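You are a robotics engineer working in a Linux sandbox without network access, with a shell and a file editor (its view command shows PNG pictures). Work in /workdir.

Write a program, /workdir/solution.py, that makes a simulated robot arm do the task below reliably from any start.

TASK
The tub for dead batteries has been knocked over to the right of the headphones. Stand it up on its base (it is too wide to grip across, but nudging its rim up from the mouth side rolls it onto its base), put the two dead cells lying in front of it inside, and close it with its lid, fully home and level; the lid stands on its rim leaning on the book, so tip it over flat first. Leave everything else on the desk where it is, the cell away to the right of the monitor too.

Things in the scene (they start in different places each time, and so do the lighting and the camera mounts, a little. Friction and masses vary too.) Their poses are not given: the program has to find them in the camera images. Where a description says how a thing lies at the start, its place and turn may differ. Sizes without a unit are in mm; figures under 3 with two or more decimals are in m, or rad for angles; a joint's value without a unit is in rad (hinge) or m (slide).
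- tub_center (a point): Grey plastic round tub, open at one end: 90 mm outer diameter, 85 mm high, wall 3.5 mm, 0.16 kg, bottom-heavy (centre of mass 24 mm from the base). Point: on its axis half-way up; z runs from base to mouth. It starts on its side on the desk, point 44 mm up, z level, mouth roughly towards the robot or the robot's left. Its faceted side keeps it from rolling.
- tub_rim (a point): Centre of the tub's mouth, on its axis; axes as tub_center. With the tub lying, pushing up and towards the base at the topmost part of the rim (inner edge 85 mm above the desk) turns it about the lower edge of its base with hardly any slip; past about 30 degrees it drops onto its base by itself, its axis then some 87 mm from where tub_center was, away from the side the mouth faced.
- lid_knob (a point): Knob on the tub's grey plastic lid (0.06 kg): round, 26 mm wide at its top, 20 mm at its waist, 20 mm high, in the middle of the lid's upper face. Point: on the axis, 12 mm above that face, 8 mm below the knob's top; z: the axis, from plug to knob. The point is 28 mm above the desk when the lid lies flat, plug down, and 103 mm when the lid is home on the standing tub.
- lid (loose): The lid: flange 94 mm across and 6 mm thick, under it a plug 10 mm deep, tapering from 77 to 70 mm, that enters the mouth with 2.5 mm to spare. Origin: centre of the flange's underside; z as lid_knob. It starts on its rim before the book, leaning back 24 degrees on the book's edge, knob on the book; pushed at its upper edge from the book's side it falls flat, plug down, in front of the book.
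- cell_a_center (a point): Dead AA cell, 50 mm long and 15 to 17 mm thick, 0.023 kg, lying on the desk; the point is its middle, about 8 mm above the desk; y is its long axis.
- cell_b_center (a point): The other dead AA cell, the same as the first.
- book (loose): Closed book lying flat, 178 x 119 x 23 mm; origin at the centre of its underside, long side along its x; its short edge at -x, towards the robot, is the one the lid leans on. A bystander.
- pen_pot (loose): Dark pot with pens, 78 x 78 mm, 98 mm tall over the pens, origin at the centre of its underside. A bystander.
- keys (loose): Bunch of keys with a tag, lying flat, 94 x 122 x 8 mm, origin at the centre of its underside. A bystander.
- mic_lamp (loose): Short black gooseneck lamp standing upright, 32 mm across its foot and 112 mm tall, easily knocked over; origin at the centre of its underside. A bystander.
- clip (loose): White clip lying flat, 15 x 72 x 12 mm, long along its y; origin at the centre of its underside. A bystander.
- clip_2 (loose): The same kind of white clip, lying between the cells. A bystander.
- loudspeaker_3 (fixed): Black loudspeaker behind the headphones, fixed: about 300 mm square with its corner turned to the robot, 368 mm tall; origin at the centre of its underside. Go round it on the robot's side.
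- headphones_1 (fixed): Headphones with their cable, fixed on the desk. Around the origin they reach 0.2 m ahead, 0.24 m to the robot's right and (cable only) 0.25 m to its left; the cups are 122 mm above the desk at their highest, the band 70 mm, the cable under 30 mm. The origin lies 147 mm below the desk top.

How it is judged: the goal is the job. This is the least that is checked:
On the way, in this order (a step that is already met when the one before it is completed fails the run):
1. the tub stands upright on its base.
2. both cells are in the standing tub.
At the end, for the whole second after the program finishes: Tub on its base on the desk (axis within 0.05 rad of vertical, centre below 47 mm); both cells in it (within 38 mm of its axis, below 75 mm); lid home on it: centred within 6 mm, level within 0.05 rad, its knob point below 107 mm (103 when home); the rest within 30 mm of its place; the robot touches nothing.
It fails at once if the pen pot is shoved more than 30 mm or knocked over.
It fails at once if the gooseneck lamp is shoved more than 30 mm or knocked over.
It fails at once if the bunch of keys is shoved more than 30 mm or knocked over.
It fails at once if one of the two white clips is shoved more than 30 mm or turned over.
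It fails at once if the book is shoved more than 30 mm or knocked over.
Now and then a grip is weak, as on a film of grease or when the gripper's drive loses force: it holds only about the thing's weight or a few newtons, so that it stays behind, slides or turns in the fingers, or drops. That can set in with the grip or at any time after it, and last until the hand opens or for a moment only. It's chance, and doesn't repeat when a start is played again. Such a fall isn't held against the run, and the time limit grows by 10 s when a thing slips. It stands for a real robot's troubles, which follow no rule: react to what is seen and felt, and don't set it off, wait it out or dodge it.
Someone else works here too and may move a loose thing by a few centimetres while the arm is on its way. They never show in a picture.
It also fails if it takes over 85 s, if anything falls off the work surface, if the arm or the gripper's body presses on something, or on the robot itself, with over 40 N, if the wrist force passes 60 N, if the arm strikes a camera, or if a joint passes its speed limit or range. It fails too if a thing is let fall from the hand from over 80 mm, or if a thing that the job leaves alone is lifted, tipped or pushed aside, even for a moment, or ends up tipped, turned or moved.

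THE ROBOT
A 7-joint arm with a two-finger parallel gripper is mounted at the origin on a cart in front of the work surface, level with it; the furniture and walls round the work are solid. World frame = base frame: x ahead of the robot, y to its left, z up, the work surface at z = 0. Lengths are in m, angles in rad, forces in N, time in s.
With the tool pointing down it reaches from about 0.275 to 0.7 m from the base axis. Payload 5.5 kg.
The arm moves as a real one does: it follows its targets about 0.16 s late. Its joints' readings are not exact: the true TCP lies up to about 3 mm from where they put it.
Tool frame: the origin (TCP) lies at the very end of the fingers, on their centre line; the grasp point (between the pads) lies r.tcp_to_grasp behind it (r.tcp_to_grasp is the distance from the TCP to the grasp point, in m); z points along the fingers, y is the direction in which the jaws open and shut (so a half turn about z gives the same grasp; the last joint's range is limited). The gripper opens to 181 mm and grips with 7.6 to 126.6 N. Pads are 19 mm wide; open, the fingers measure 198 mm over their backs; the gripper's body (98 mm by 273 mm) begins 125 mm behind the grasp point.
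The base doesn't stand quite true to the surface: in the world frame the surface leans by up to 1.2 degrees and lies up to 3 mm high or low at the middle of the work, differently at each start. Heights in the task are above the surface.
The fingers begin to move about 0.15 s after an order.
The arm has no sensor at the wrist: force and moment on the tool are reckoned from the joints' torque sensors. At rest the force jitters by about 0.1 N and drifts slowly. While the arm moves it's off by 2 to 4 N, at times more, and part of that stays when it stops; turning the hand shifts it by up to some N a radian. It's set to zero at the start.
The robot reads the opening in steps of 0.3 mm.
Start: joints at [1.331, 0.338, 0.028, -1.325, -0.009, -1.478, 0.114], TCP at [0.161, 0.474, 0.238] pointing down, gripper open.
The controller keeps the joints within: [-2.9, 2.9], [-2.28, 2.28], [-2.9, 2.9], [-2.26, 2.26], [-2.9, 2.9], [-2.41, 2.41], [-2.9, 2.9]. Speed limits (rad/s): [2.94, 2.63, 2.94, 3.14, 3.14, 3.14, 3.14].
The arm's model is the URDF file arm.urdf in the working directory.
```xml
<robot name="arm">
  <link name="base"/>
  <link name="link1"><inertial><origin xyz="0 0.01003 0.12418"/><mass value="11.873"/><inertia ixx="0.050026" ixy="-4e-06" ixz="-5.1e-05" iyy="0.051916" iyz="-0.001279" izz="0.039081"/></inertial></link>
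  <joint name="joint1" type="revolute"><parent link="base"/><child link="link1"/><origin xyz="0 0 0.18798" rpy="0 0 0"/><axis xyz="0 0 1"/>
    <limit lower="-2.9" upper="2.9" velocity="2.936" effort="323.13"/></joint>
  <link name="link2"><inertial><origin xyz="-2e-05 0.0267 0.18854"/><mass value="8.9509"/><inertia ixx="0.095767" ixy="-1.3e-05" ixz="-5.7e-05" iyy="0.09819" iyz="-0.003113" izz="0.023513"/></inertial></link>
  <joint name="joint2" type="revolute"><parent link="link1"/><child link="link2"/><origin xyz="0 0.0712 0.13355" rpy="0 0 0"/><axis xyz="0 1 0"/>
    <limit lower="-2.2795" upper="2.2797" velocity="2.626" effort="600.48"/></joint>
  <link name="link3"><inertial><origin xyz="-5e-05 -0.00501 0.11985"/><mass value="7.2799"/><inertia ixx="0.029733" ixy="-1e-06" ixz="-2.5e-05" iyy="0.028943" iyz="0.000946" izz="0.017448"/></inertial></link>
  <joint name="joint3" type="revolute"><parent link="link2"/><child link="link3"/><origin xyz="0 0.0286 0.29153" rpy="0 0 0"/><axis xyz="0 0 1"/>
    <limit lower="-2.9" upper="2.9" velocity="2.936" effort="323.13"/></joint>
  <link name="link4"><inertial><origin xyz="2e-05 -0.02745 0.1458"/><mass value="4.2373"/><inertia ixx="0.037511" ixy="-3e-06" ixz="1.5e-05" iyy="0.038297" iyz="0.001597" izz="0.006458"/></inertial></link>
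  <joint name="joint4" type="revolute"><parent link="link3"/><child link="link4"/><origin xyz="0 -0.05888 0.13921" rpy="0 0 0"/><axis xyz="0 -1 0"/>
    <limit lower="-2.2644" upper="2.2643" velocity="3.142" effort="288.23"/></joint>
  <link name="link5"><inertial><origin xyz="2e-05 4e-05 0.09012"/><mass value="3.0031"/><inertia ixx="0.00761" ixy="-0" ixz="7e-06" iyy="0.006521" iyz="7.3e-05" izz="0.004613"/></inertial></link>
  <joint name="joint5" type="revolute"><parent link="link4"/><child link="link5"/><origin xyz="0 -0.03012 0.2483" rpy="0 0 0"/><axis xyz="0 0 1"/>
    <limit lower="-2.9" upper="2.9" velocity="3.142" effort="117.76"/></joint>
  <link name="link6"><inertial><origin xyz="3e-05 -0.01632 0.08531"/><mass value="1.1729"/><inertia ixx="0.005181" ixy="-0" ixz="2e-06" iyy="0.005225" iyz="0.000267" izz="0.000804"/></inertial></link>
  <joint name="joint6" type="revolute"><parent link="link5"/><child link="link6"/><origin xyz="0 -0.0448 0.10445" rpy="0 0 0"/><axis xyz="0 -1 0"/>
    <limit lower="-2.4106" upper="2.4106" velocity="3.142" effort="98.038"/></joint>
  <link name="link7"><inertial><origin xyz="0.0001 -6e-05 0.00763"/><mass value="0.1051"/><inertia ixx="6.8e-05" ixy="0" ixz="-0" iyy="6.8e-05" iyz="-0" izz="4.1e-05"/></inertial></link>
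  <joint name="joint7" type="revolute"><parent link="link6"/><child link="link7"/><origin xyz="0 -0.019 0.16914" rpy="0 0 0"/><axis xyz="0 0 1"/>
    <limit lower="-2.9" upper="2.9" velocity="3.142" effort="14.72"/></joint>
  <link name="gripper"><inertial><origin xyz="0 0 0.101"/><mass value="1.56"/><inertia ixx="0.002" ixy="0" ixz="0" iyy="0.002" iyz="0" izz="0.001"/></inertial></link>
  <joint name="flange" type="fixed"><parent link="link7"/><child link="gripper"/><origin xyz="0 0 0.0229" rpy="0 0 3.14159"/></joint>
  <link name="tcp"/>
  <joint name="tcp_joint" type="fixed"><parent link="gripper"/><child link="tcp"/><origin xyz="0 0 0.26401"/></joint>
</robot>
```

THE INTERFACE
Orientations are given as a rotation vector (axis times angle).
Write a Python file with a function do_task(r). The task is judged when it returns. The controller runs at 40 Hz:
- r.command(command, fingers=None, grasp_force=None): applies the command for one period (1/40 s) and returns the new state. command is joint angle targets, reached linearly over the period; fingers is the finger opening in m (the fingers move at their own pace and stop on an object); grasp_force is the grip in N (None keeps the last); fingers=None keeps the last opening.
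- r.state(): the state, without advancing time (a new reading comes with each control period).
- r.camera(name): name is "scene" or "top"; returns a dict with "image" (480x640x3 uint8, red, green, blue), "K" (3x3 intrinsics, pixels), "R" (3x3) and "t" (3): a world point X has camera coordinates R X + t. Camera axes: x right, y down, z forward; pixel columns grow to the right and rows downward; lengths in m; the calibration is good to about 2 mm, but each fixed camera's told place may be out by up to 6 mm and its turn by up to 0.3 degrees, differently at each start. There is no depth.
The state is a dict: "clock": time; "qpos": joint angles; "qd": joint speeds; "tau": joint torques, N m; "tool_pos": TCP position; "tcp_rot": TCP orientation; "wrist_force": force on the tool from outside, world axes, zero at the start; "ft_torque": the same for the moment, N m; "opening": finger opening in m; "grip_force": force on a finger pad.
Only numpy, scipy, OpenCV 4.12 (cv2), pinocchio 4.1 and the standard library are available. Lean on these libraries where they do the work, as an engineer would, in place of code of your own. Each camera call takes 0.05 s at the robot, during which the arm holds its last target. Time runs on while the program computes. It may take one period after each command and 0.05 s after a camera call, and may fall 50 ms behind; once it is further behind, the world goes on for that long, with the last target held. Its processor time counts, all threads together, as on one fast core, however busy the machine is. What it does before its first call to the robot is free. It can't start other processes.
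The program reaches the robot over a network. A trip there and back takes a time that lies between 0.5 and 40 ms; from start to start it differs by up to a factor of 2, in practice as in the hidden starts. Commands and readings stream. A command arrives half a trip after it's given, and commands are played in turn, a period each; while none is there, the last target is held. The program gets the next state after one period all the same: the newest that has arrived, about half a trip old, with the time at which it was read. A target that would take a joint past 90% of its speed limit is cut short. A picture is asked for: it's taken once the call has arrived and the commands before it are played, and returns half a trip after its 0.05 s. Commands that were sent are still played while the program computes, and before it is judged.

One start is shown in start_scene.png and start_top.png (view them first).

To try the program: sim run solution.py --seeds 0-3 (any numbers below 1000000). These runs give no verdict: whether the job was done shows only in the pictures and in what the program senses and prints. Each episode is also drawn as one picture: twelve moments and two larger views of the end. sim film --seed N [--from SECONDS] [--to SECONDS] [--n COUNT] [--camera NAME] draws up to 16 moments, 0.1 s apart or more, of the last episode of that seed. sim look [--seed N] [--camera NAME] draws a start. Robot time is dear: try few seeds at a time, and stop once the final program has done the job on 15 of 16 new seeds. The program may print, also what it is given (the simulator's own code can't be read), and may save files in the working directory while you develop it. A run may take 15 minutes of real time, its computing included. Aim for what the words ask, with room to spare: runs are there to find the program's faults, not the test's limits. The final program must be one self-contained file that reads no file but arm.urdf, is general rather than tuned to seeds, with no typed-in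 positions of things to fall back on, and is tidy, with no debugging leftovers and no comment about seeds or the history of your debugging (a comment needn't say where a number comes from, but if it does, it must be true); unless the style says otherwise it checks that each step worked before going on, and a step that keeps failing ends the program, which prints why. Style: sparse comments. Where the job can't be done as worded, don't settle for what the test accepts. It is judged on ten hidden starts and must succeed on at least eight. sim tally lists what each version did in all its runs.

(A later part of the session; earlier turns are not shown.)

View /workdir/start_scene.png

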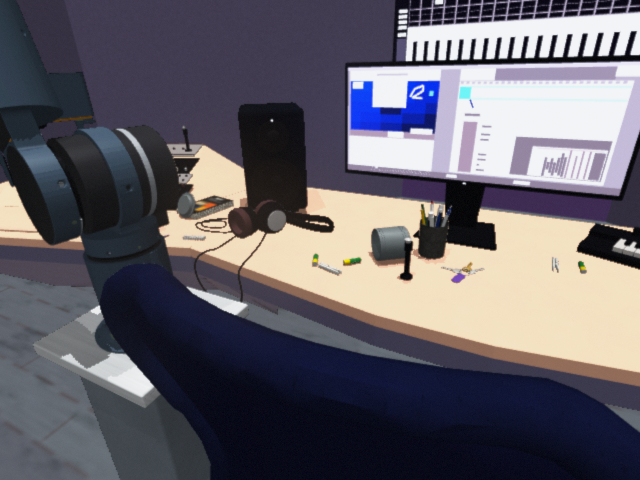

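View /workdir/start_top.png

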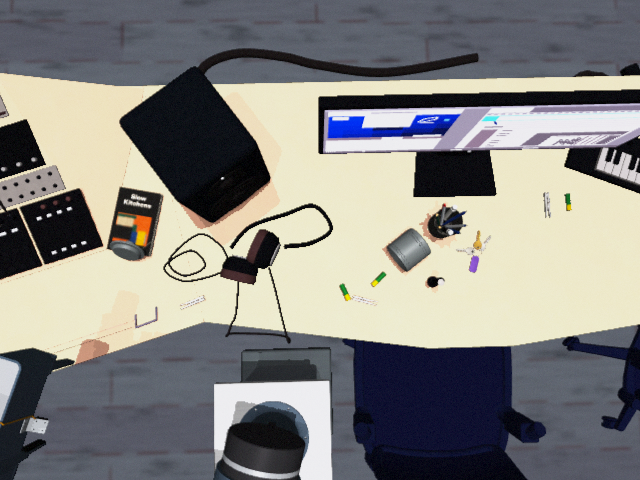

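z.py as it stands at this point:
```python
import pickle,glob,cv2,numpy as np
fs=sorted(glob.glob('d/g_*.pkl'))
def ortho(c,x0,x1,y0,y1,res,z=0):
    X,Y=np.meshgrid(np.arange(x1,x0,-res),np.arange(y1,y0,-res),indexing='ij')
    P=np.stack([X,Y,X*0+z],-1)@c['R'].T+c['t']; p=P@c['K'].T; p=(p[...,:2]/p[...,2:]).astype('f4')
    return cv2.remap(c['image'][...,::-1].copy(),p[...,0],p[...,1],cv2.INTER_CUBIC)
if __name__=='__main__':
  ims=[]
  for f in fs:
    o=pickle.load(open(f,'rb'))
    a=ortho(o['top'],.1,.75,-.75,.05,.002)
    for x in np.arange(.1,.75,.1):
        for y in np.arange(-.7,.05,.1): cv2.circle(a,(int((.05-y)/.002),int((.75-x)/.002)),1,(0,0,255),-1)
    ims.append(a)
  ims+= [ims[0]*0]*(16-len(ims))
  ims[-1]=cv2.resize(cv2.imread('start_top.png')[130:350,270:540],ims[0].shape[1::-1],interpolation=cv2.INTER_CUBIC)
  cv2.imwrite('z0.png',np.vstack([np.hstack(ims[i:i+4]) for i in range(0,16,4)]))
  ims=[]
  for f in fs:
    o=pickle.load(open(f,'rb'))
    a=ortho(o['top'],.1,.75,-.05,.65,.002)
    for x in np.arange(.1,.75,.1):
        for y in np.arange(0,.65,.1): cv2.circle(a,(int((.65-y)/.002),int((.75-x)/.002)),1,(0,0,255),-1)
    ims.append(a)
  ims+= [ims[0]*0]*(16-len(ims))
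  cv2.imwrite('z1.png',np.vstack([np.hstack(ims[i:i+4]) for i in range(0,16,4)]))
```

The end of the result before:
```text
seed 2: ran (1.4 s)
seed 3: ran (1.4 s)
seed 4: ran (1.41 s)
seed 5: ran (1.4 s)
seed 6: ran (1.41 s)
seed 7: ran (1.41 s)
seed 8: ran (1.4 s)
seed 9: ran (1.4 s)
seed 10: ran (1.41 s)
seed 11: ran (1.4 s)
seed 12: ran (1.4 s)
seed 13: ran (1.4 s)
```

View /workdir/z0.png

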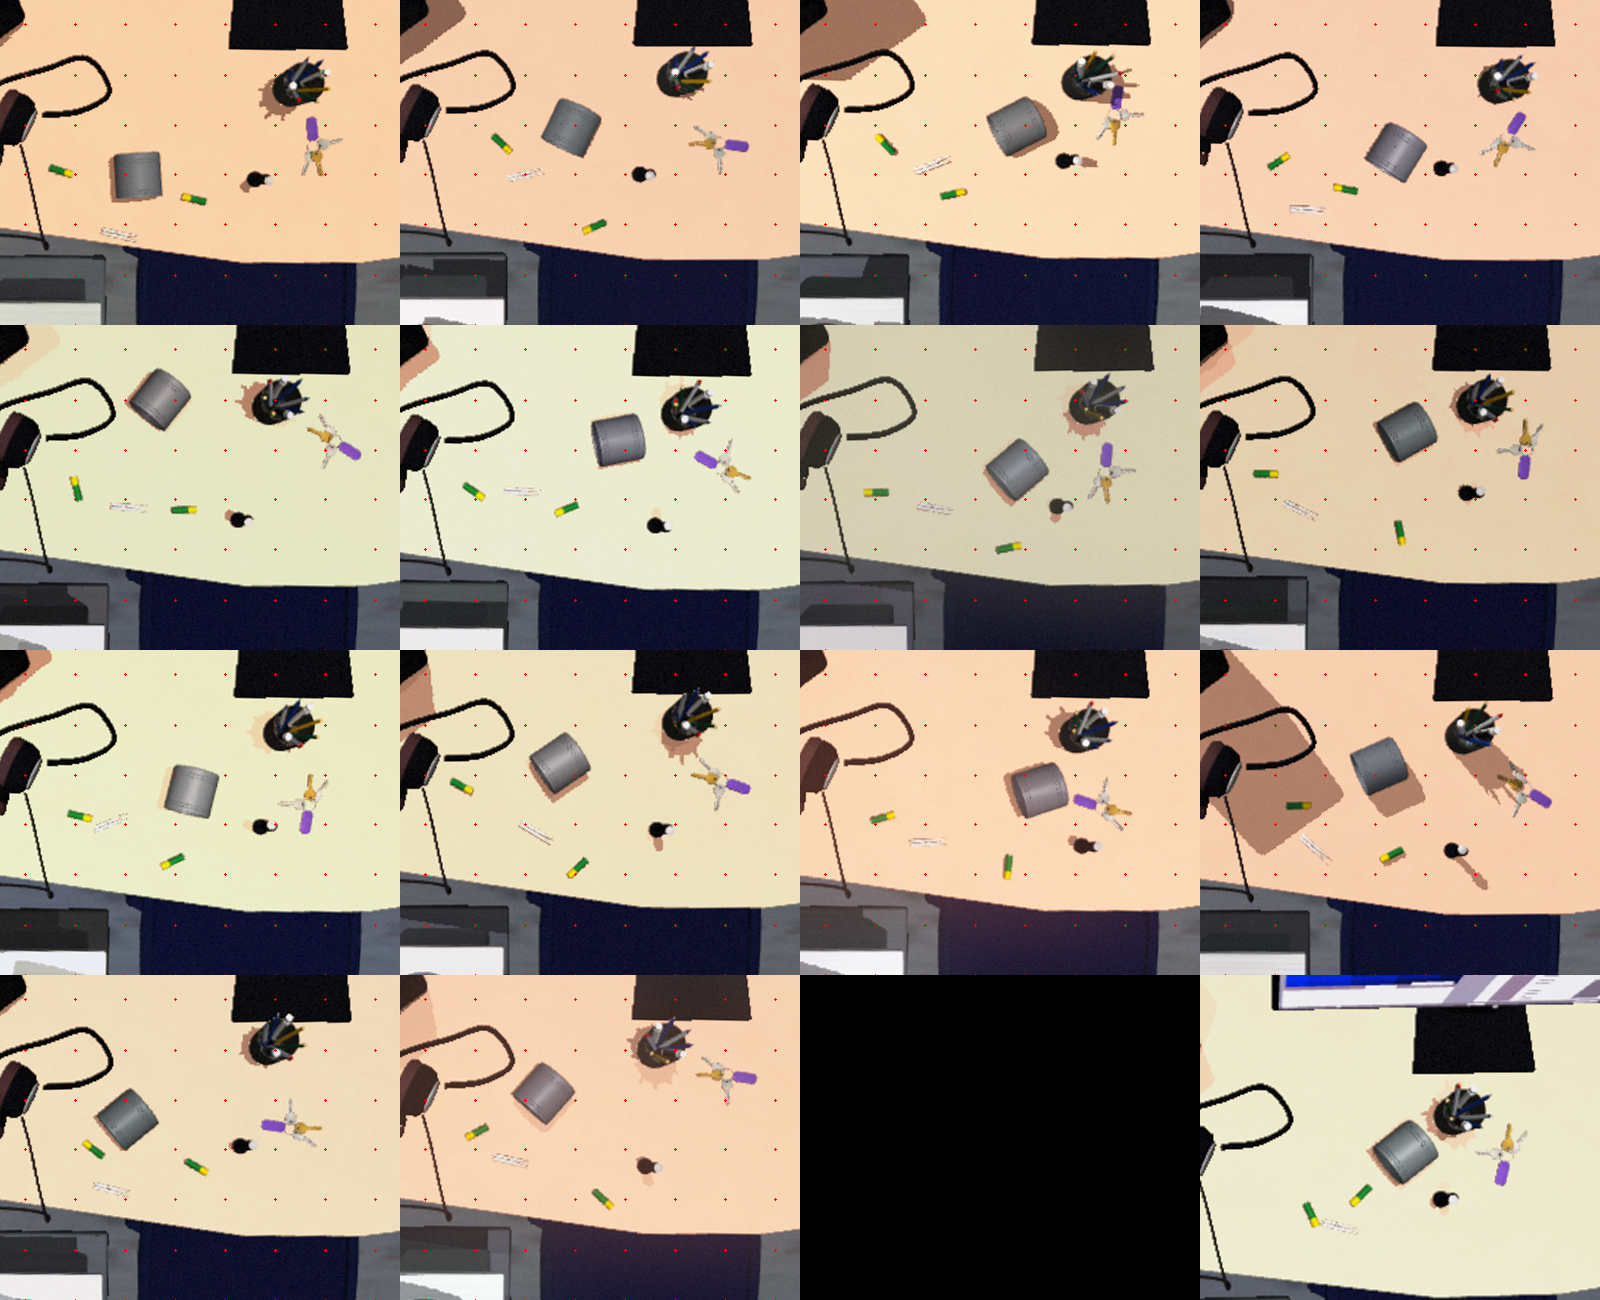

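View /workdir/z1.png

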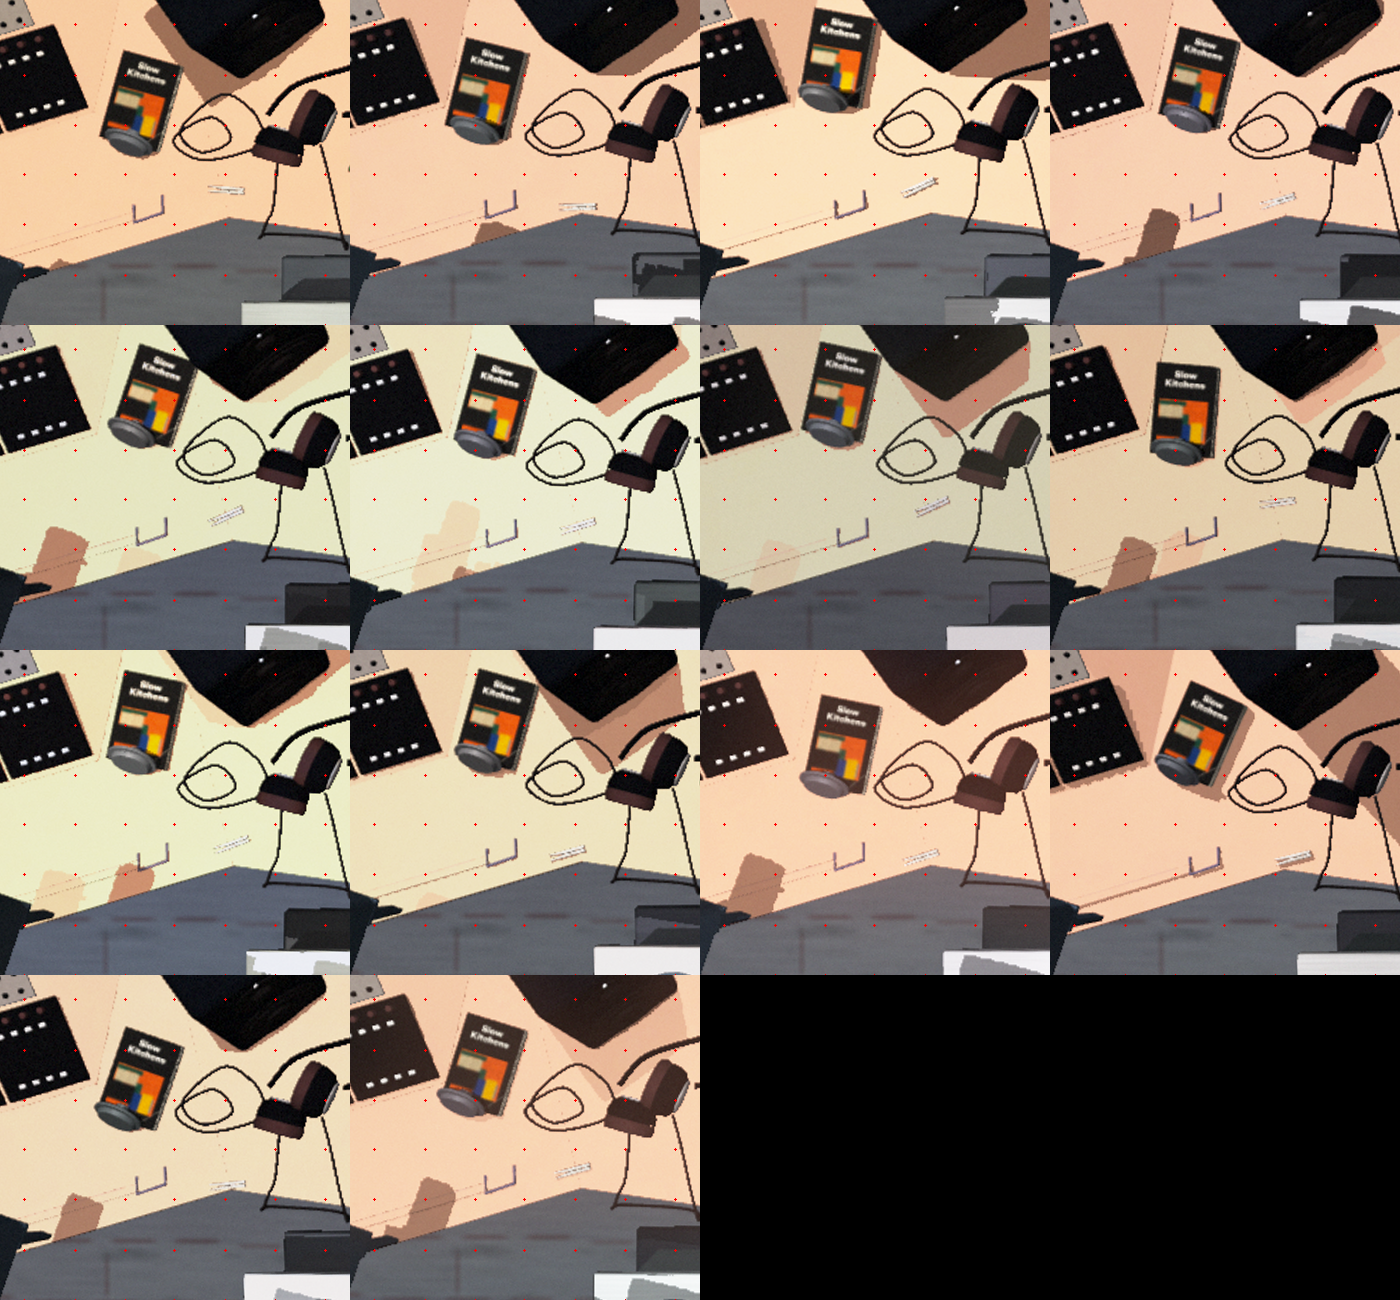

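```bash
cd /workdir; cat > probe.py <<'E'
import numpy as np, pickle, time, pinocchio as pin
from scipy.spatial.transform import Rotation as Rot
M=pin.buildModelFromUrdf('arm.urdf'); D=M.createData(); F=M.getFrameId('tcp')
def fk(q):
    pin.framesForwardKinematics(M,D,q); return D.oMf[F].translation.copy(),D.oMf[F].rotation.copy()
def ik(p,R,q):
    q=q.copy()
    for i in range(20):
        a,b=fk(q); e=np.r_[p-a,pin.log3(R@b.T),-.2*q[2]]
        J=np.vstack([pin.computeFrameJacobian(M,D,q,F,pin.LOCAL_WORLD_ALIGNED),np.eye(7)[2]*.2])
        q+=np.linalg.solve(J.T@J+1e-6*np.eye(7),J.T@e)
        if abs(e).max()<1e-5:break
    return q
def down(y): return Rot.from_euler('z',y).as_matrix()@np.diag([1.,-1,-1])
def do_task(r):
    log=[];shots=[]
    q=r.state()['qpos'].copy()
    def cmd(qq,**k):
        nonlocal q; q=qq; s=r.command(q,**k); log.append((fk(q)[0],s)); return s
    def mv(p,R,T,**k):
        a,b=fk(q); w=pin.log3(R@b.T); n=int(T*40); p=np.array(p)
        for i in range(1,n+1):
            u=i/n; u=u**3*(10-15*u+6*u*u); cmd(ik(a+(p-a)*u,pin.exp3(w*u)@b,q),**k)
    def hold(T,**k):
        for i in range(int(T*40)): s=cmd(q,**k)
        return s
    def shot(): shots.append({'s':r.state(),'scene':r.camera('scene'),'top':r.camera('top')})
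    print(Rot.from_matrix(fk(q)[1]@down(0).T).as_rotvec())
    shot()
    mv([.33,.2,.24],down(.5),1.2); mv([.33,-.3,.2],down(-.4),1.5,fingers=.1); hold(.5);shot();print(q)
    mv([.33,-.35,.15],down(1.1),1.2,fingers=.05); hold(.5);shot()
    mv([.40,-.27,.03],down(0),1.5,fingers=.05); hold(.5);shot(); hold(.7,fingers=0.0);shot()
    f0=r.state()['wrist_force']; p,R=fk(q)
    while p[2]>-.02:
        p[2]-=.02/40; s=cmd(ik(p,R,q))
        if s['wrist_force'][2]-f0[2]>5:break
    hold(.6); shot()
    mv([.4,-.27,.1],down(0),.7); hold(.4)
    pickle.dump((log,shots),open('d/probe.pkl','wb'))
E
sim run probe.py --seeds 4; cat > z2.py <<'E'
import pickle,cv2,numpy as np
np.set_printoptions(precision=4,suppress=True,linewidth=150)
log,sh=pickle.load(open('d/probe.pkl','rb'))
for i,(p,s) in enumerate(log):
    if i%8==0 or i>len(log)-82 and i<len(log)-35: print(round(s['clock'],3),p,s['tool_pos'],s['wrist_force'].round(1),s['opening'],round(s['grip_force'],1))
cv2.imwrite('z0.png',np.vstack([np.hstack([cv2.resize(sh[i]['scene']['image'][60:330,200:560,::-1],(800,600),interpolation=cv2.INTER_CUBIC) for i in p]) for p in((1,2),(3,5))]))
cv2.imwrite('z1.png',np.vstack([np.hstack([sh[i]['top']['image'][...,::-1] for i in p]) for p in((1,2),(3,5))]))
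E
python3 z2.py
```

View /workdir/z0.png

View /workdir/z1.png

```text
seed 4: ran (12.02 s)
  peaks (forces smoothed over 0.04 s; joint_speed as a share of its limit): {'wrist_N': 4.59, 'joint_speed': 0.75}
  printed:
    [-5.75981290e-04  9.07177596e-04  1.24406751e+00]
    [-6.18694687e-01  2.35040154e-01  2.67571135e-14 -1.57729510e+00
     -5.57579285e-15 -1.32925740e+00 -2.18692033e-01]
seed 4 drawn, picture: /workdir/pics/film_15_4.png
1 run
0.133 [0.1604 0.4733 0.2381] [0.1604 0.4733 0.2381] [ 0.  0. -0.] 0.18088 0.0
0.333 [0.1686 0.46   0.2381] [0.1624 0.4702 0.2383] [-0.3  0.9  0. ] 0.18088 0.0
0.533 [0.2014 0.4072 0.2385] [0.1745 0.4497 0.2357] [ 0.4  4.1 -0.6] 0.18088 0.0
0.733 [0.2518 0.326  0.2391] [0.2133 0.3893 0.2379] [ 2.4  1.7 -0.9] 0.18088 0.0
0.933 [0.2995 0.2492 0.2396] [0.265  0.3089 0.2404] [1.9 3.3 1.8] 0.18088 0.0
1.133 [0.3258 0.2067 0.24  ] [0.3077 0.2399 0.2411] [ 1.5  1.1 -0.3] 0.18088 0.0
1.333 [0.33 0.2  0.24] [0.3275 0.2062 0.2405] [2.6 2.  0.7] 0.18088 0.0
1.533 [0.33   0.1867 0.2389] [0.3297 0.1995 0.2396] [0.9 4.1 1.7] 0.17206400000000002 0.0
1.733 [0.33   0.1291 0.2343] [0.3295 0.1747 0.2372] [ 1.9  4.7 -0.8] 0.130416 0.0
1.933 [0.33   0.0267 0.2261] [0.331  0.1055 0.2324] [ 1.6  4.9 -0.1] 0.100928 0.0
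2.133 [ 0.33   -0.0966  0.2163] [ 0.3337 -0.0024  0.2255] [ 0.8  5.1 -1.2] 0.10001600000000001 0.0
2.333 [ 0.33   -0.2071  0.2074] [ 0.3292 -0.122   0.2155] [2.9 3.7 0.8] 0.10001600000000001 0.0
2.533 [ 0.33   -0.277   0.2018] [ 0.3277 -0.2223  0.2064] [ 0.3  4.7 -1.2] 0.10001600000000001 0.0
2.733 [ 0.33   -0.2994  0.2   ] [ 0.3268 -0.2805  0.2   ] [0.5 4.6 0.6] 0.10001600000000001 0.0
2.933 [ 0.33 -0.3   0.2 ] [ 0.3294 -0.2975  0.1999] [2.9 5.  0.2] 0.10001600000000001 0.0
3.133 [ 0.33 -0.3   0.2 ] [ 0.3307 -0.2987  0.2009] [2.2 4.6 0.5] 0.10001600000000001 0.0
3.433 [ 0.33 -0.3   0.2 ] [ 0.3301 -0.2997  0.2   ] [3.8 4.2 1.1] 0.10001600000000001 0.0
3.633 [ 0.33   -0.3024  0.1976] [ 0.3298 -0.3001  0.1998] [5.  5.1 0.9] 0.0912 0.0
3.833 [ 0.33   -0.3121  0.1879] [ 0.3284 -0.3033  0.196 ] [2.5 6.1 2.4] 0.053504 0.0
4.033 [ 0.33  -0.327  0.173] [ 0.3289 -0.3147  0.1853] [2.  5.2 1.2] 0.05016 0.0
4.233 [ 0.33  -0.341  0.159] [ 0.3282 -0.329   0.1698] [2.6 2.5 0.8] 0.049856000000000004 0.0
4.433 [ 0.33   -0.3488  0.1512] [ 0.3276 -0.3411  0.1567] [2.5 3.4 0.6] 0.049856000000000004 0.0
4.633 [ 0.33 -0.35  0.15] [ 0.3274 -0.347   0.1505] [ 2.1  2.3 -0. ] 0.049856000000000004 0.0
4.833 [ 0.33 -0.35  0.15] [ 0.3287 -0.3489  0.1499] [2. 2. 1.] 0.049856000000000004 0.0
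5.033 [ 0.33 -0.35  0.15] [ 0.3295 -0.3495  0.15  ] [2.1 2.6 0.4] 0.049856000000000004 0.0
5.342 [ 0.3304 -0.3496  0.1494] [ 0.3299 -0.3499  0.15  ] [1.9 2.6 0.3] 0.049856000000000004 0.0
5.542 [ 0.335  -0.3443  0.1414] [ 0.3324 -0.3517  0.1498] [1.  1.9 0.3] 0.049856000000000004 0.0
5.742 [ 0.3465 -0.3312  0.1218] [ 0.3407 -0.347   0.1404] [1.3 0.9 1.2] 0.049856000000000004 0.0
5.942 [ 0.3628 -0.3125  0.0937] [ 0.3538 -0.3324  0.1185] [-0.9  0.7  0.9] 0.049856000000000004 0.0
6.142 [ 0.3798 -0.2931  0.0647] [ 0.3708 -0.3131  0.0899] [ 1.9  1.4 -0.2] 0.049856000000000004 0.0
6.342 [ 0.3928 -0.2783  0.0424] [ 0.3869 -0.2943  0.062 ] [1.4 0.6 0.9] 0.049856000000000004 0.0
6.542 [ 0.3991 -0.2711  0.0316] [ 0.3981 -0.2809  0.0421] [1.2 3.2 1.1] 0.049856000000000004 0.0
6.742 [ 0.4  -0.27  0.03] [ 0.4028 -0.2751  0.0336] [3.9 1.8 0.9] 0.049856000000000004 0.0
6.942 [ 0.4  -0.27  0.03] [ 0.4013 -0.2721  0.0313] [4.2 1.9 1. ] 0.049856000000000004 0.0
7.142 [ 0.4  -0.27  0.03] [ 0.4007 -0.2708  0.0307] [4.4 1.6 0.9] 0.049856000000000004 0.0
7.442 [ 0.4  -0.27  0.03] [ 0.4002 -0.2701  0.0302] [4.7 1.9 0.8] 0.049856000000000004 0.0
7.642 [ 0.4  -0.27  0.03] [ 0.4    -0.27    0.0299] [4.3 2.1 0.3] 0.020976 0.0
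7.842 [ 0.4  -0.27  0.03] [ 0.3999 -0.2699  0.0298] [4.6 2.1 0.1] 0.000608 0.0
8.15 [ 0.4    -0.27    0.0295] [ 0.3999 -0.2699  0.0298] [4.6 2.3 0.1] 0.000608 0.0
8.35 [ 0.4    -0.27    0.0255] [ 0.4002 -0.2701  0.0284] [4.1 3.3 0.7] 0.000608 0.0
8.55 [ 0.4    -0.27    0.0215] [ 0.3999 -0.2699  0.0242] [ 4.3  3.8 -0.2] 0.000608 0.0
8.625 [ 0.4  -0.27  0.02] [ 0.3999 -0.2699  0.0228] [3.9 2.9 0.1] 0.000608 0.0
8.65 [ 0.4    -0.27    0.0195] [ 0.3999 -0.2699  0.0223] [3.9 2.6 0.1] 0.000608 0.0
8.675 [ 0.4   -0.27   0.019] [ 0.3999 -0.2699  0.0218] [4.1 2.7 0.1] 0.000608 0.0
8.7 [ 0.4    -0.27    0.0185] [ 0.3999 -0.2699  0.0213] [4.  2.7 0.2] 0.000608 0.0
8.725 [ 0.4   -0.27   0.018] [ 0.4    -0.2699  0.0208] [3.6 2.5 0.1] 0.000608 0.0
8.75 [ 0.4    -0.27    0.0175] [ 0.4    -0.2699  0.0204] [ 3.2  2.2 -0.2] 0.000608 0.0
8.775 [ 0.4   -0.27   0.017] [ 0.4    -0.27    0.0199] [3.4 2.5 0.5] 0.000608 0.2
8.8 [ 0.4    -0.27    0.0165] [ 0.4    -0.27    0.0194] [3.4 2.5 1.3] 0.000608 0.5
8.825 [ 0.4   -0.27   0.016] [ 0.4    -0.27    0.0189] [3.1 1.7 1.4] 0.000608 0.8
8.85 [ 0.4    -0.27    0.0155] [ 0.4001 -0.27    0.0185] [3.2 1.8 2.2] 0.000608 1.2
8.875 [ 0.4   -0.27   0.015] [ 0.4001 -0.27    0.018 ] [3.7 2.3 3.6] 0.000608 1.6
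8.9 [ 0.4    -0.27    0.0145] [ 0.4002 -0.27    0.0175] [4.2 2.6 5. ] 0.000608 2.0
8.925 [ 0.4   -0.27   0.014] [ 0.4002 -0.2701  0.0171] [3.7 2.7 6.6] 0.000608 2.8
8.95 [ 0.4   -0.27   0.014] [ 0.4003 -0.2701  0.0166] [4.  1.7 4.7] 0.000608 1.8
8.975 [ 0.4   -0.27   0.014] [ 0.4003 -0.2701  0.0161] [3.3 1.5 1.3] 0.000608 0.4
9.0 [ 0.4   -0.27   0.014] [ 0.4002 -0.2701  0.0156] [3.3 1.9 0.6] 0.000608 0.1
9.025 [ 0.4   -0.27   0.014] [ 0.4    -0.27    0.0151] [3.2 2.2 0.8] 0.000608 0.2
9.05 [ 0.4   -0.27   0.014] [ 0.3999 -0.2699  0.0147] [2.7 1.6 0.6] 0.000608 0.1
9.075 [ 0.4   -0.27   0.014] [ 0.3997 -0.2698  0.0144] [3.  1.6 0.3] 0.000608 0.1
9.1 [ 0.4   -0.27   0.014] [ 0.3997 -0.2698  0.0142] [3.1 1.7 0.8] 0.000608 0.0
9.125 [ 0.4   -0.27   0.014] [ 0.3996 -0.2698  0.014 ] [3.  2.  0.8] 0.000608 0.0
9.15 [ 0.4   -0.27   0.014] [ 0.3997 -0.2698  0.0139] [3.1 2.3 1. ] 0.000608 0.0
9.175 [ 0.4   -0.27   0.014] [ 0.3997 -0.2698  0.0139] [2.9 2.2 1. ] 0.000608 0.1
9.2 [ 0.4   -0.27   0.014] [ 0.3998 -0.2698  0.0139] [2.9 2.3 1.2] 0.000608 0.0
9.225 [ 0.4   -0.27   0.014] [ 0.3998 -0.2699  0.0139] [3.1 2.3 1.3] 0.000608 0.0
9.25 [ 0.4   -0.27   0.014] [ 0.3998 -0.2699  0.0139] [2.9 2.3 1.3] 0.000608 0.0
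9.275 [ 0.4   -0.27   0.014] [ 0.3999 -0.2699  0.0139] [2.8 2.2 1.1] 0.000608 0.0
9.3 [ 0.4   -0.27   0.014] [ 0.3999 -0.2699  0.0139] [2.8 2.1 1.1] 0.000608 0.0
9.325 [ 0.4   -0.27   0.014] [ 0.3999 -0.2699  0.0139] [2.8 2.1 1.1] 0.000608 0.0
9.35 [ 0.4   -0.27   0.014] [ 0.3999 -0.2699  0.0139] [2.7 2.1 1.1] 0.000608 0.0
9.375 [ 0.4   -0.27   0.014] [ 0.3999 -0.2699  0.0139] [2.7 2.1 1.1] 0.000608 0.0
9.4 [ 0.4   -0.27   0.014] [ 0.3999 -0.2699  0.0139] [2.7 2.2 1.1] 0.000608 0.0
9.425 [ 0.4   -0.27   0.014] [ 0.3999 -0.2699  0.0139] [2.7 2.2 1.2] 0.000608 0.0
9.45 [ 0.4   -0.27   0.014] [ 0.3999 -0.2699  0.0139] [2.7 2.1 1.2] 0.000608 0.0
9.475 [ 0.4   -0.27   0.014] [ 0.3999 -0.2699  0.0139] [2.7 2.1 1.2] 0.000608 0.0
9.5 [ 0.4   -0.27   0.014] [ 0.3999 -0.2699  0.0139] [2.7 2.1 1.2] 0.000608 0.0
9.525 [ 0.4   -0.27   0.014] [ 0.3999 -0.2699  0.0139] [2.8 2.1 1.2] 0.000608 0.0
9.65 [ 0.4   -0.27   0.014] [ 0.3999 -0.2699  0.0139] [2.8 2.1 1.2] 0.000608 0.0
9.675 [ 0.4    -0.27    0.0143] [ 0.3999 -0.2699  0.0139] [2.8 2.1 1.2] 0.000608 0.0
9.7 [ 0.4    -0.27    0.0149] [ 0.3999 -0.2699  0.0139] [2.7 2.1 1.2] 0.000608 0.0
9.725 [ 0.4   -0.27   0.016] [ 0.3999 -0.2699  0.0139] [2.7 2.1 1.1] 0.000608 0.0
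9.75 [ 0.4    -0.27    0.0177] [ 0.3999 -0.2699  0.0139] [2.8 2.1 1.2] 0.000608 0.0
9.775 [ 0.4  -0.27  0.02] [ 0.3999 -0.2699  0.0139] [2.8 2.  1.1] 0.000608 0.0
9.8 [ 0.4    -0.27    0.0229] [ 0.3999 -0.2699  0.0139] [2.7 2.1 1.2] 0.000608 0.0
9.825 [ 0.4    -0.27    0.0264] [ 0.3999 -0.2699  0.0139] [3.9 1.3 1.1] 0.000608 0.0
9.85 [ 0.4    -0.27    0.0306] [ 0.3992 -0.2695  0.014 ] [3.9 1.8 0.2] 0.000608 0.0
10.05 [ 0.4    -0.27    0.0738] [ 0.3939 -0.2667  0.0363] [ 0.4  5.4 -3.1] 0.000608 0.0
10.25 [ 0.4    -0.27    0.0991] [ 0.3973 -0.2685  0.0781] [1.2 3.6 0.1] 0.000608 0.0
10.45 [ 0.4  -0.27  0.1 ] [ 0.3986 -0.2692  0.0962] [-0.1  2.8  0.9] 0.000608 0.0
10.65 [ 0.4  -0.27  0.1 ] [ 0.3987 -0.2693  0.098 ] [0.3 3.2 0.5] 0.000608 0.0
```

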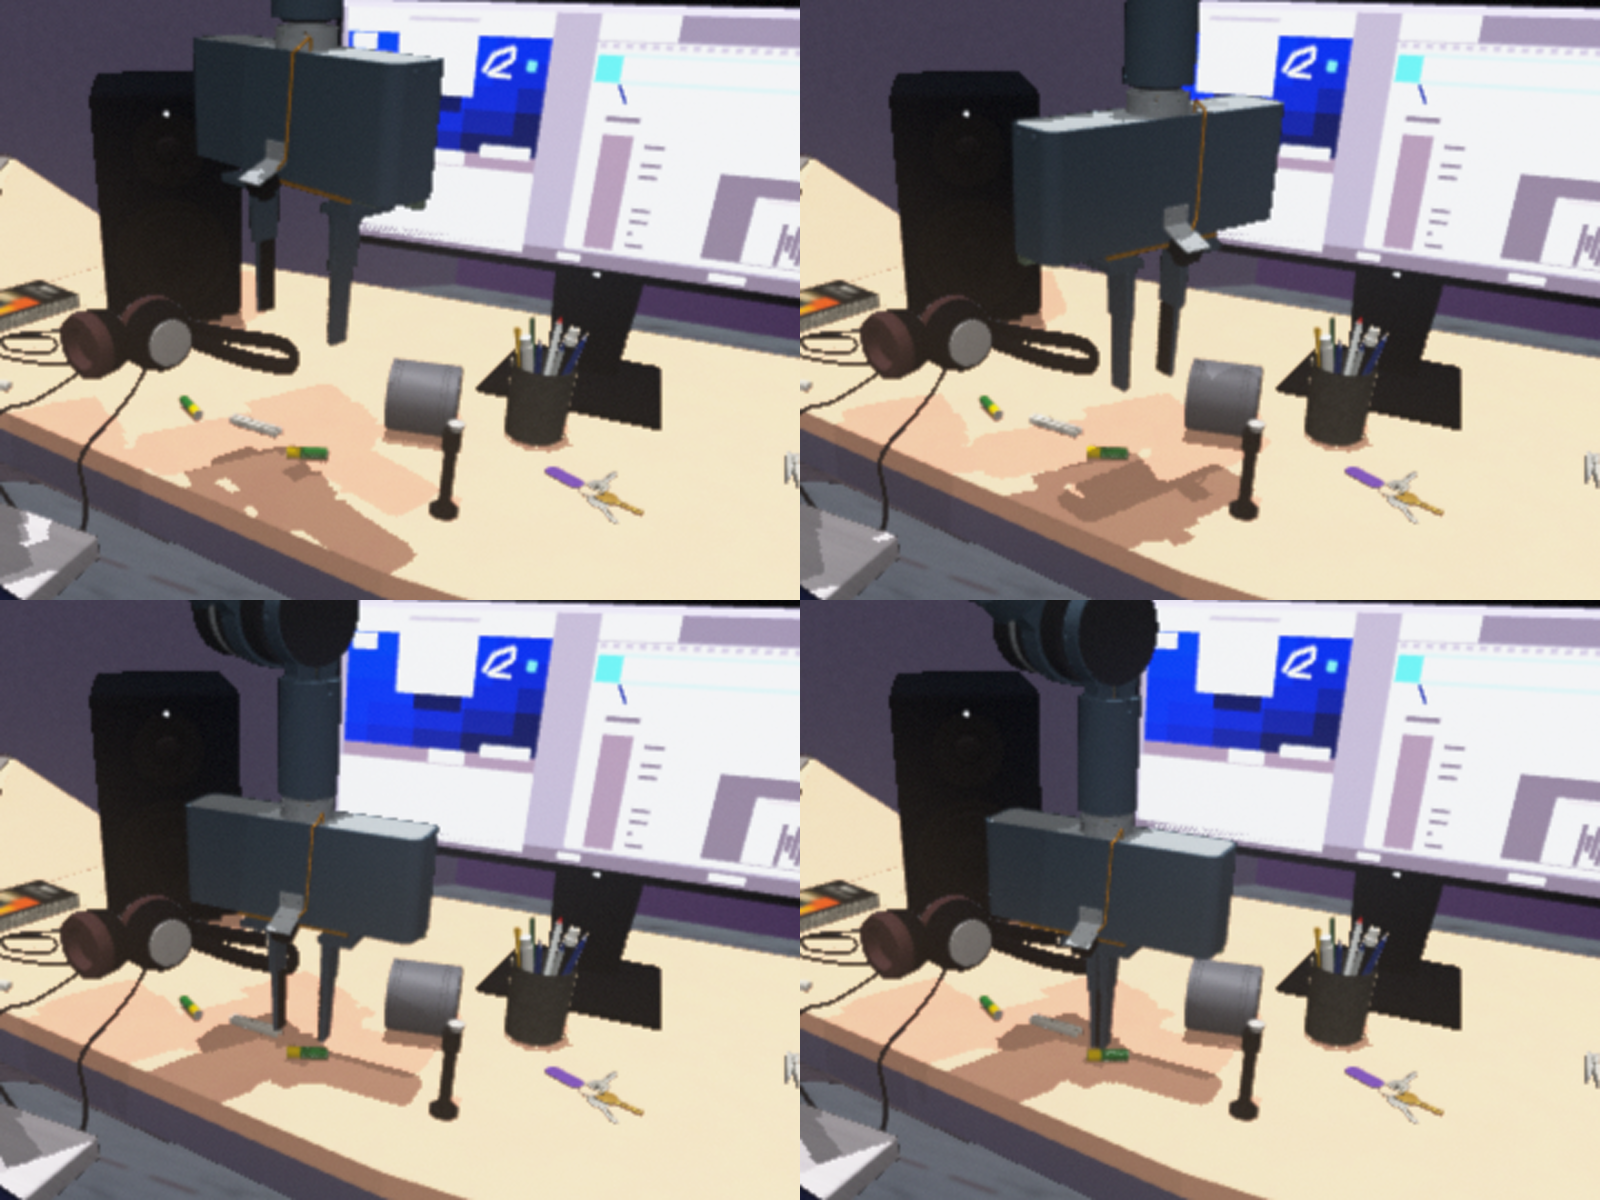

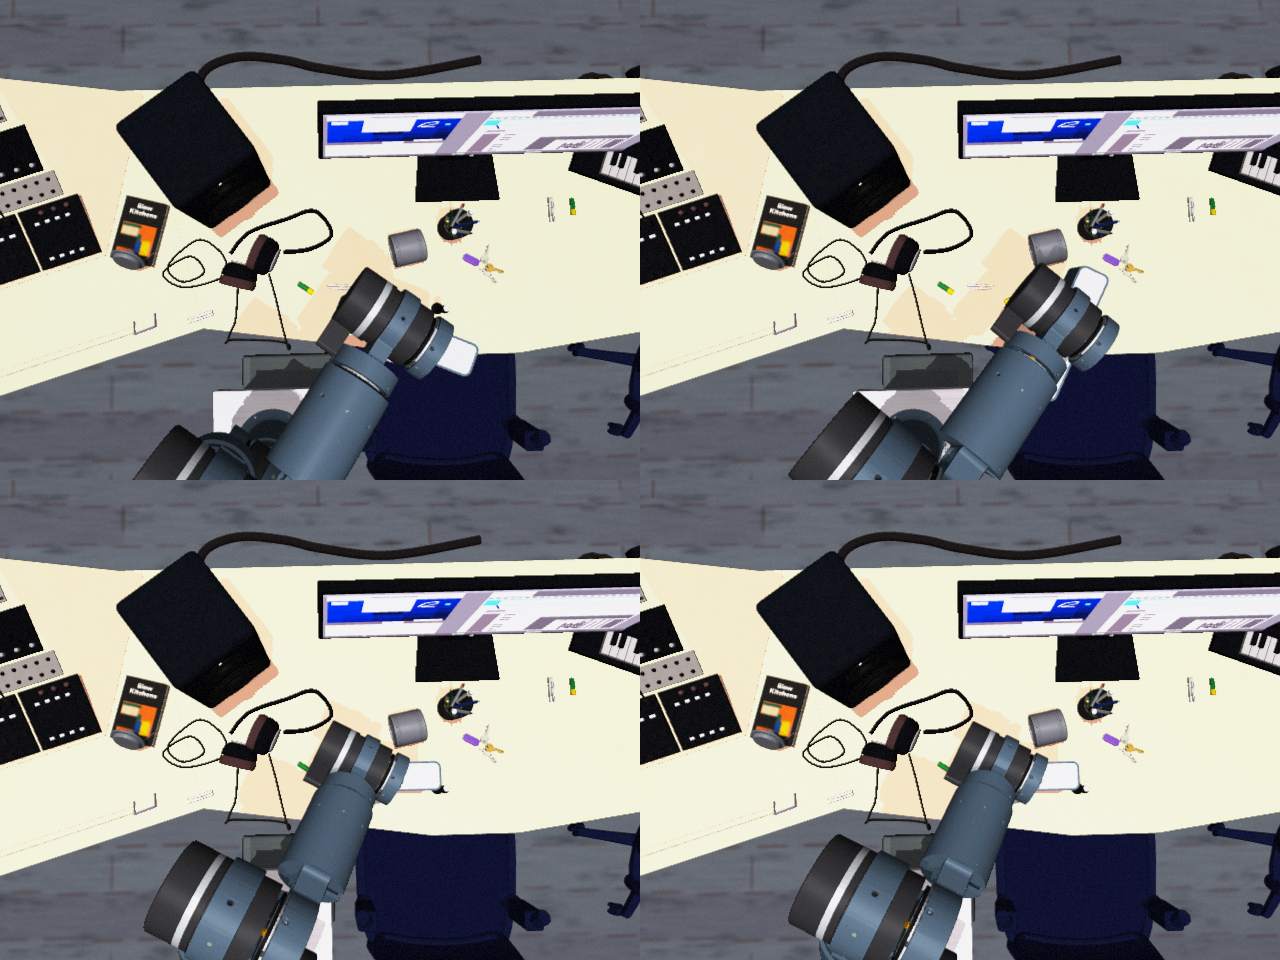

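```bash
cd /workdir; cat > z3.py <<'E'
import pickle,cv2,numpy as np,glob
from scipy.spatial.transform import Rotation as Rot
from z import ortho
log,sh=pickle.load(open('d/probe.pkl','rb'))
out=[]
for i in (1,2,3,4):
    c=sh[i]['scene'];s=sh[i]['s'];R=Rot.from_rotvec(s['tcp_rot']).as_matrix()
    def pr(P):
        p=((P@R.T+s['tool_pos'])@c['R'].T+c['t'])@c['K'].T; return p[:,:2]/p[:,2:]
    o=pr(np.zeros((1,3)))[0].astype(int)-[35,75]; S=6
    im=cv2.resize(c['image'][o[1]:o[1]+90,o[0]:o[0]+70,::-1],None,fx=S,fy=S,interpolation=cv2.INTER_CUBIC)
    im=(255*(im/255)**.6).astype('u1')
    for sg in(1,-1):
      for z in (0,.04,.08,.1365):
        h=s['opening']/2
        P=np.array([[-.0095,h,-z],[.0095,h,-z],[.0095,h+.0085,-z],[-.0095,h+.0085,-z]])*[1,sg,1]
        cv2.polylines(im,[((pr(P)-o+.5)*S).astype('i4')],True,(0,0,255),1)
    out.append(im)
cv2.imwrite('z0.png',np.hstack(out))
fs=sorted(glob.glob('d/g_*.pkl'))
for f in fs:
    o=pickle.load(open(f,'rb'))
    for n in('top','scene'):
        a=ortho(o[n],.3,.6,-.5,-.1,.002)[...,::-1].reshape(-1,3).astype(float)
        m=np.median(a,0); c=(a[:,0]-a[:,2])/(a[:,0]+a[:,2]+1)
        g=a[(c<.07)&(a[:,0]>45)&(a[:,0]<170)]
        print(n,m,np.percentile(g,[15,50,90],axis=0).astype(int).tolist(),np.percentile(a[:,1],.3).round(),end=' | ')
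    print()
E
python3 z3.py
```

View /workdir/z0.png

```text
top [249. 209. 167.] [[82, 83, 84], [109, 109, 110], [129, 129, 130]] 4.0 | scene [228. 175. 139.] [[48, 49, 50], [73, 76, 77], [97, 100, 102]] 4.0 | 
top [247. 208. 173.] [[84, 85, 87], [104, 106, 110], [124, 127, 130]] 6.0 | scene [207. 160. 134.] [[58, 52, 51], [60, 54, 53], [99, 95, 90]] 31.0 | 
top [251. 223. 185.] [[87, 86, 85], [115, 114, 113], [137, 135, 134]] 3.0 | scene [227. 178. 149.] [[50, 51, 53], [65, 67, 68], [98, 103, 96]] 4.0 | 
top [248. 209. 178.] [[89, 85, 92], [115, 111, 120], [153, 147, 158]] 4.0 | scene [217. 169. 142.] [[55, 55, 60], [80, 80, 86], [99, 100, 108]] 2.0 | 
top [230. 230. 194.] [[67, 67, 65], [107, 107, 105], [148, 146, 144]] 1.0 | scene [242. 234. 203.] [[57, 59, 59], [67, 69, 68], [141, 148, 131]] 4.0 | 
top [235. 235. 207.] [[77, 77, 82], [113, 113, 121], [145, 145, 153]] 2.0 | scene [242. 229. 198.] [[74, 70, 67], [83, 82, 78], [105, 125, 103]] 44.0 | 
top [213. 207. 179.] [[86, 91, 85], [113, 116, 118], [140, 141, 146]] 47.0 | scene [244. 223. 195.] [[87, 83, 83], [101, 98, 100], [138, 138, 143]] 43.0 | 
top [228. 206. 172.] [[66, 70, 71], [90, 96, 97], [114, 120, 122]] 1.0 | scene [243. 221. 188.] [[64, 61, 57], [71, 68, 64], [90, 113, 86]] 33.0 | 
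top [236. 236. 198.] [[96, 97, 94], [131, 131, 129], [159, 157, 156]] 2.0 | scene [240. 219. 181.] [[79, 74, 70], [83, 78, 74], [117, 119, 113]] 43.0 | 
top [238. 226. 190.] [[84, 83, 82], [119, 116, 117], [157, 154, 154]] 1.0 | scene [244. 221. 192.] [[49, 49, 51], [59, 59, 62], [84, 85, 86]] 4.0 | 
top [251. 216. 181.] [[113, 99, 103], [132, 118, 122], [158, 145, 150]] 31.0 | scene [218. 166. 135.] [[86, 77, 76], [104, 96, 97], [123, 115, 116]] 30.0 | 
top [246. 205. 172.] [[62, 62, 67], [100, 101, 108], [118, 119, 128]] 4.0 | scene [207. 161. 136.] [[50, 52, 56], [57, 59, 64], [93, 93, 86]] 5.0 | 
top [240. 221. 188.] [[71, 75, 76], [97, 100, 105], [132, 137, 147]] 3.0 | scene [244. 219. 189.] [[58, 57, 55], [94, 89, 87], [136, 133, 133]] 6.0 | 
top [248. 213. 180.] [[122, 106, 109], [133, 119, 122], [158, 146, 151]] 42.0 | scene [231. 186. 158.] [[49, 49, 52], [58, 59, 64], [118, 118, 115]] 4.0 |
```

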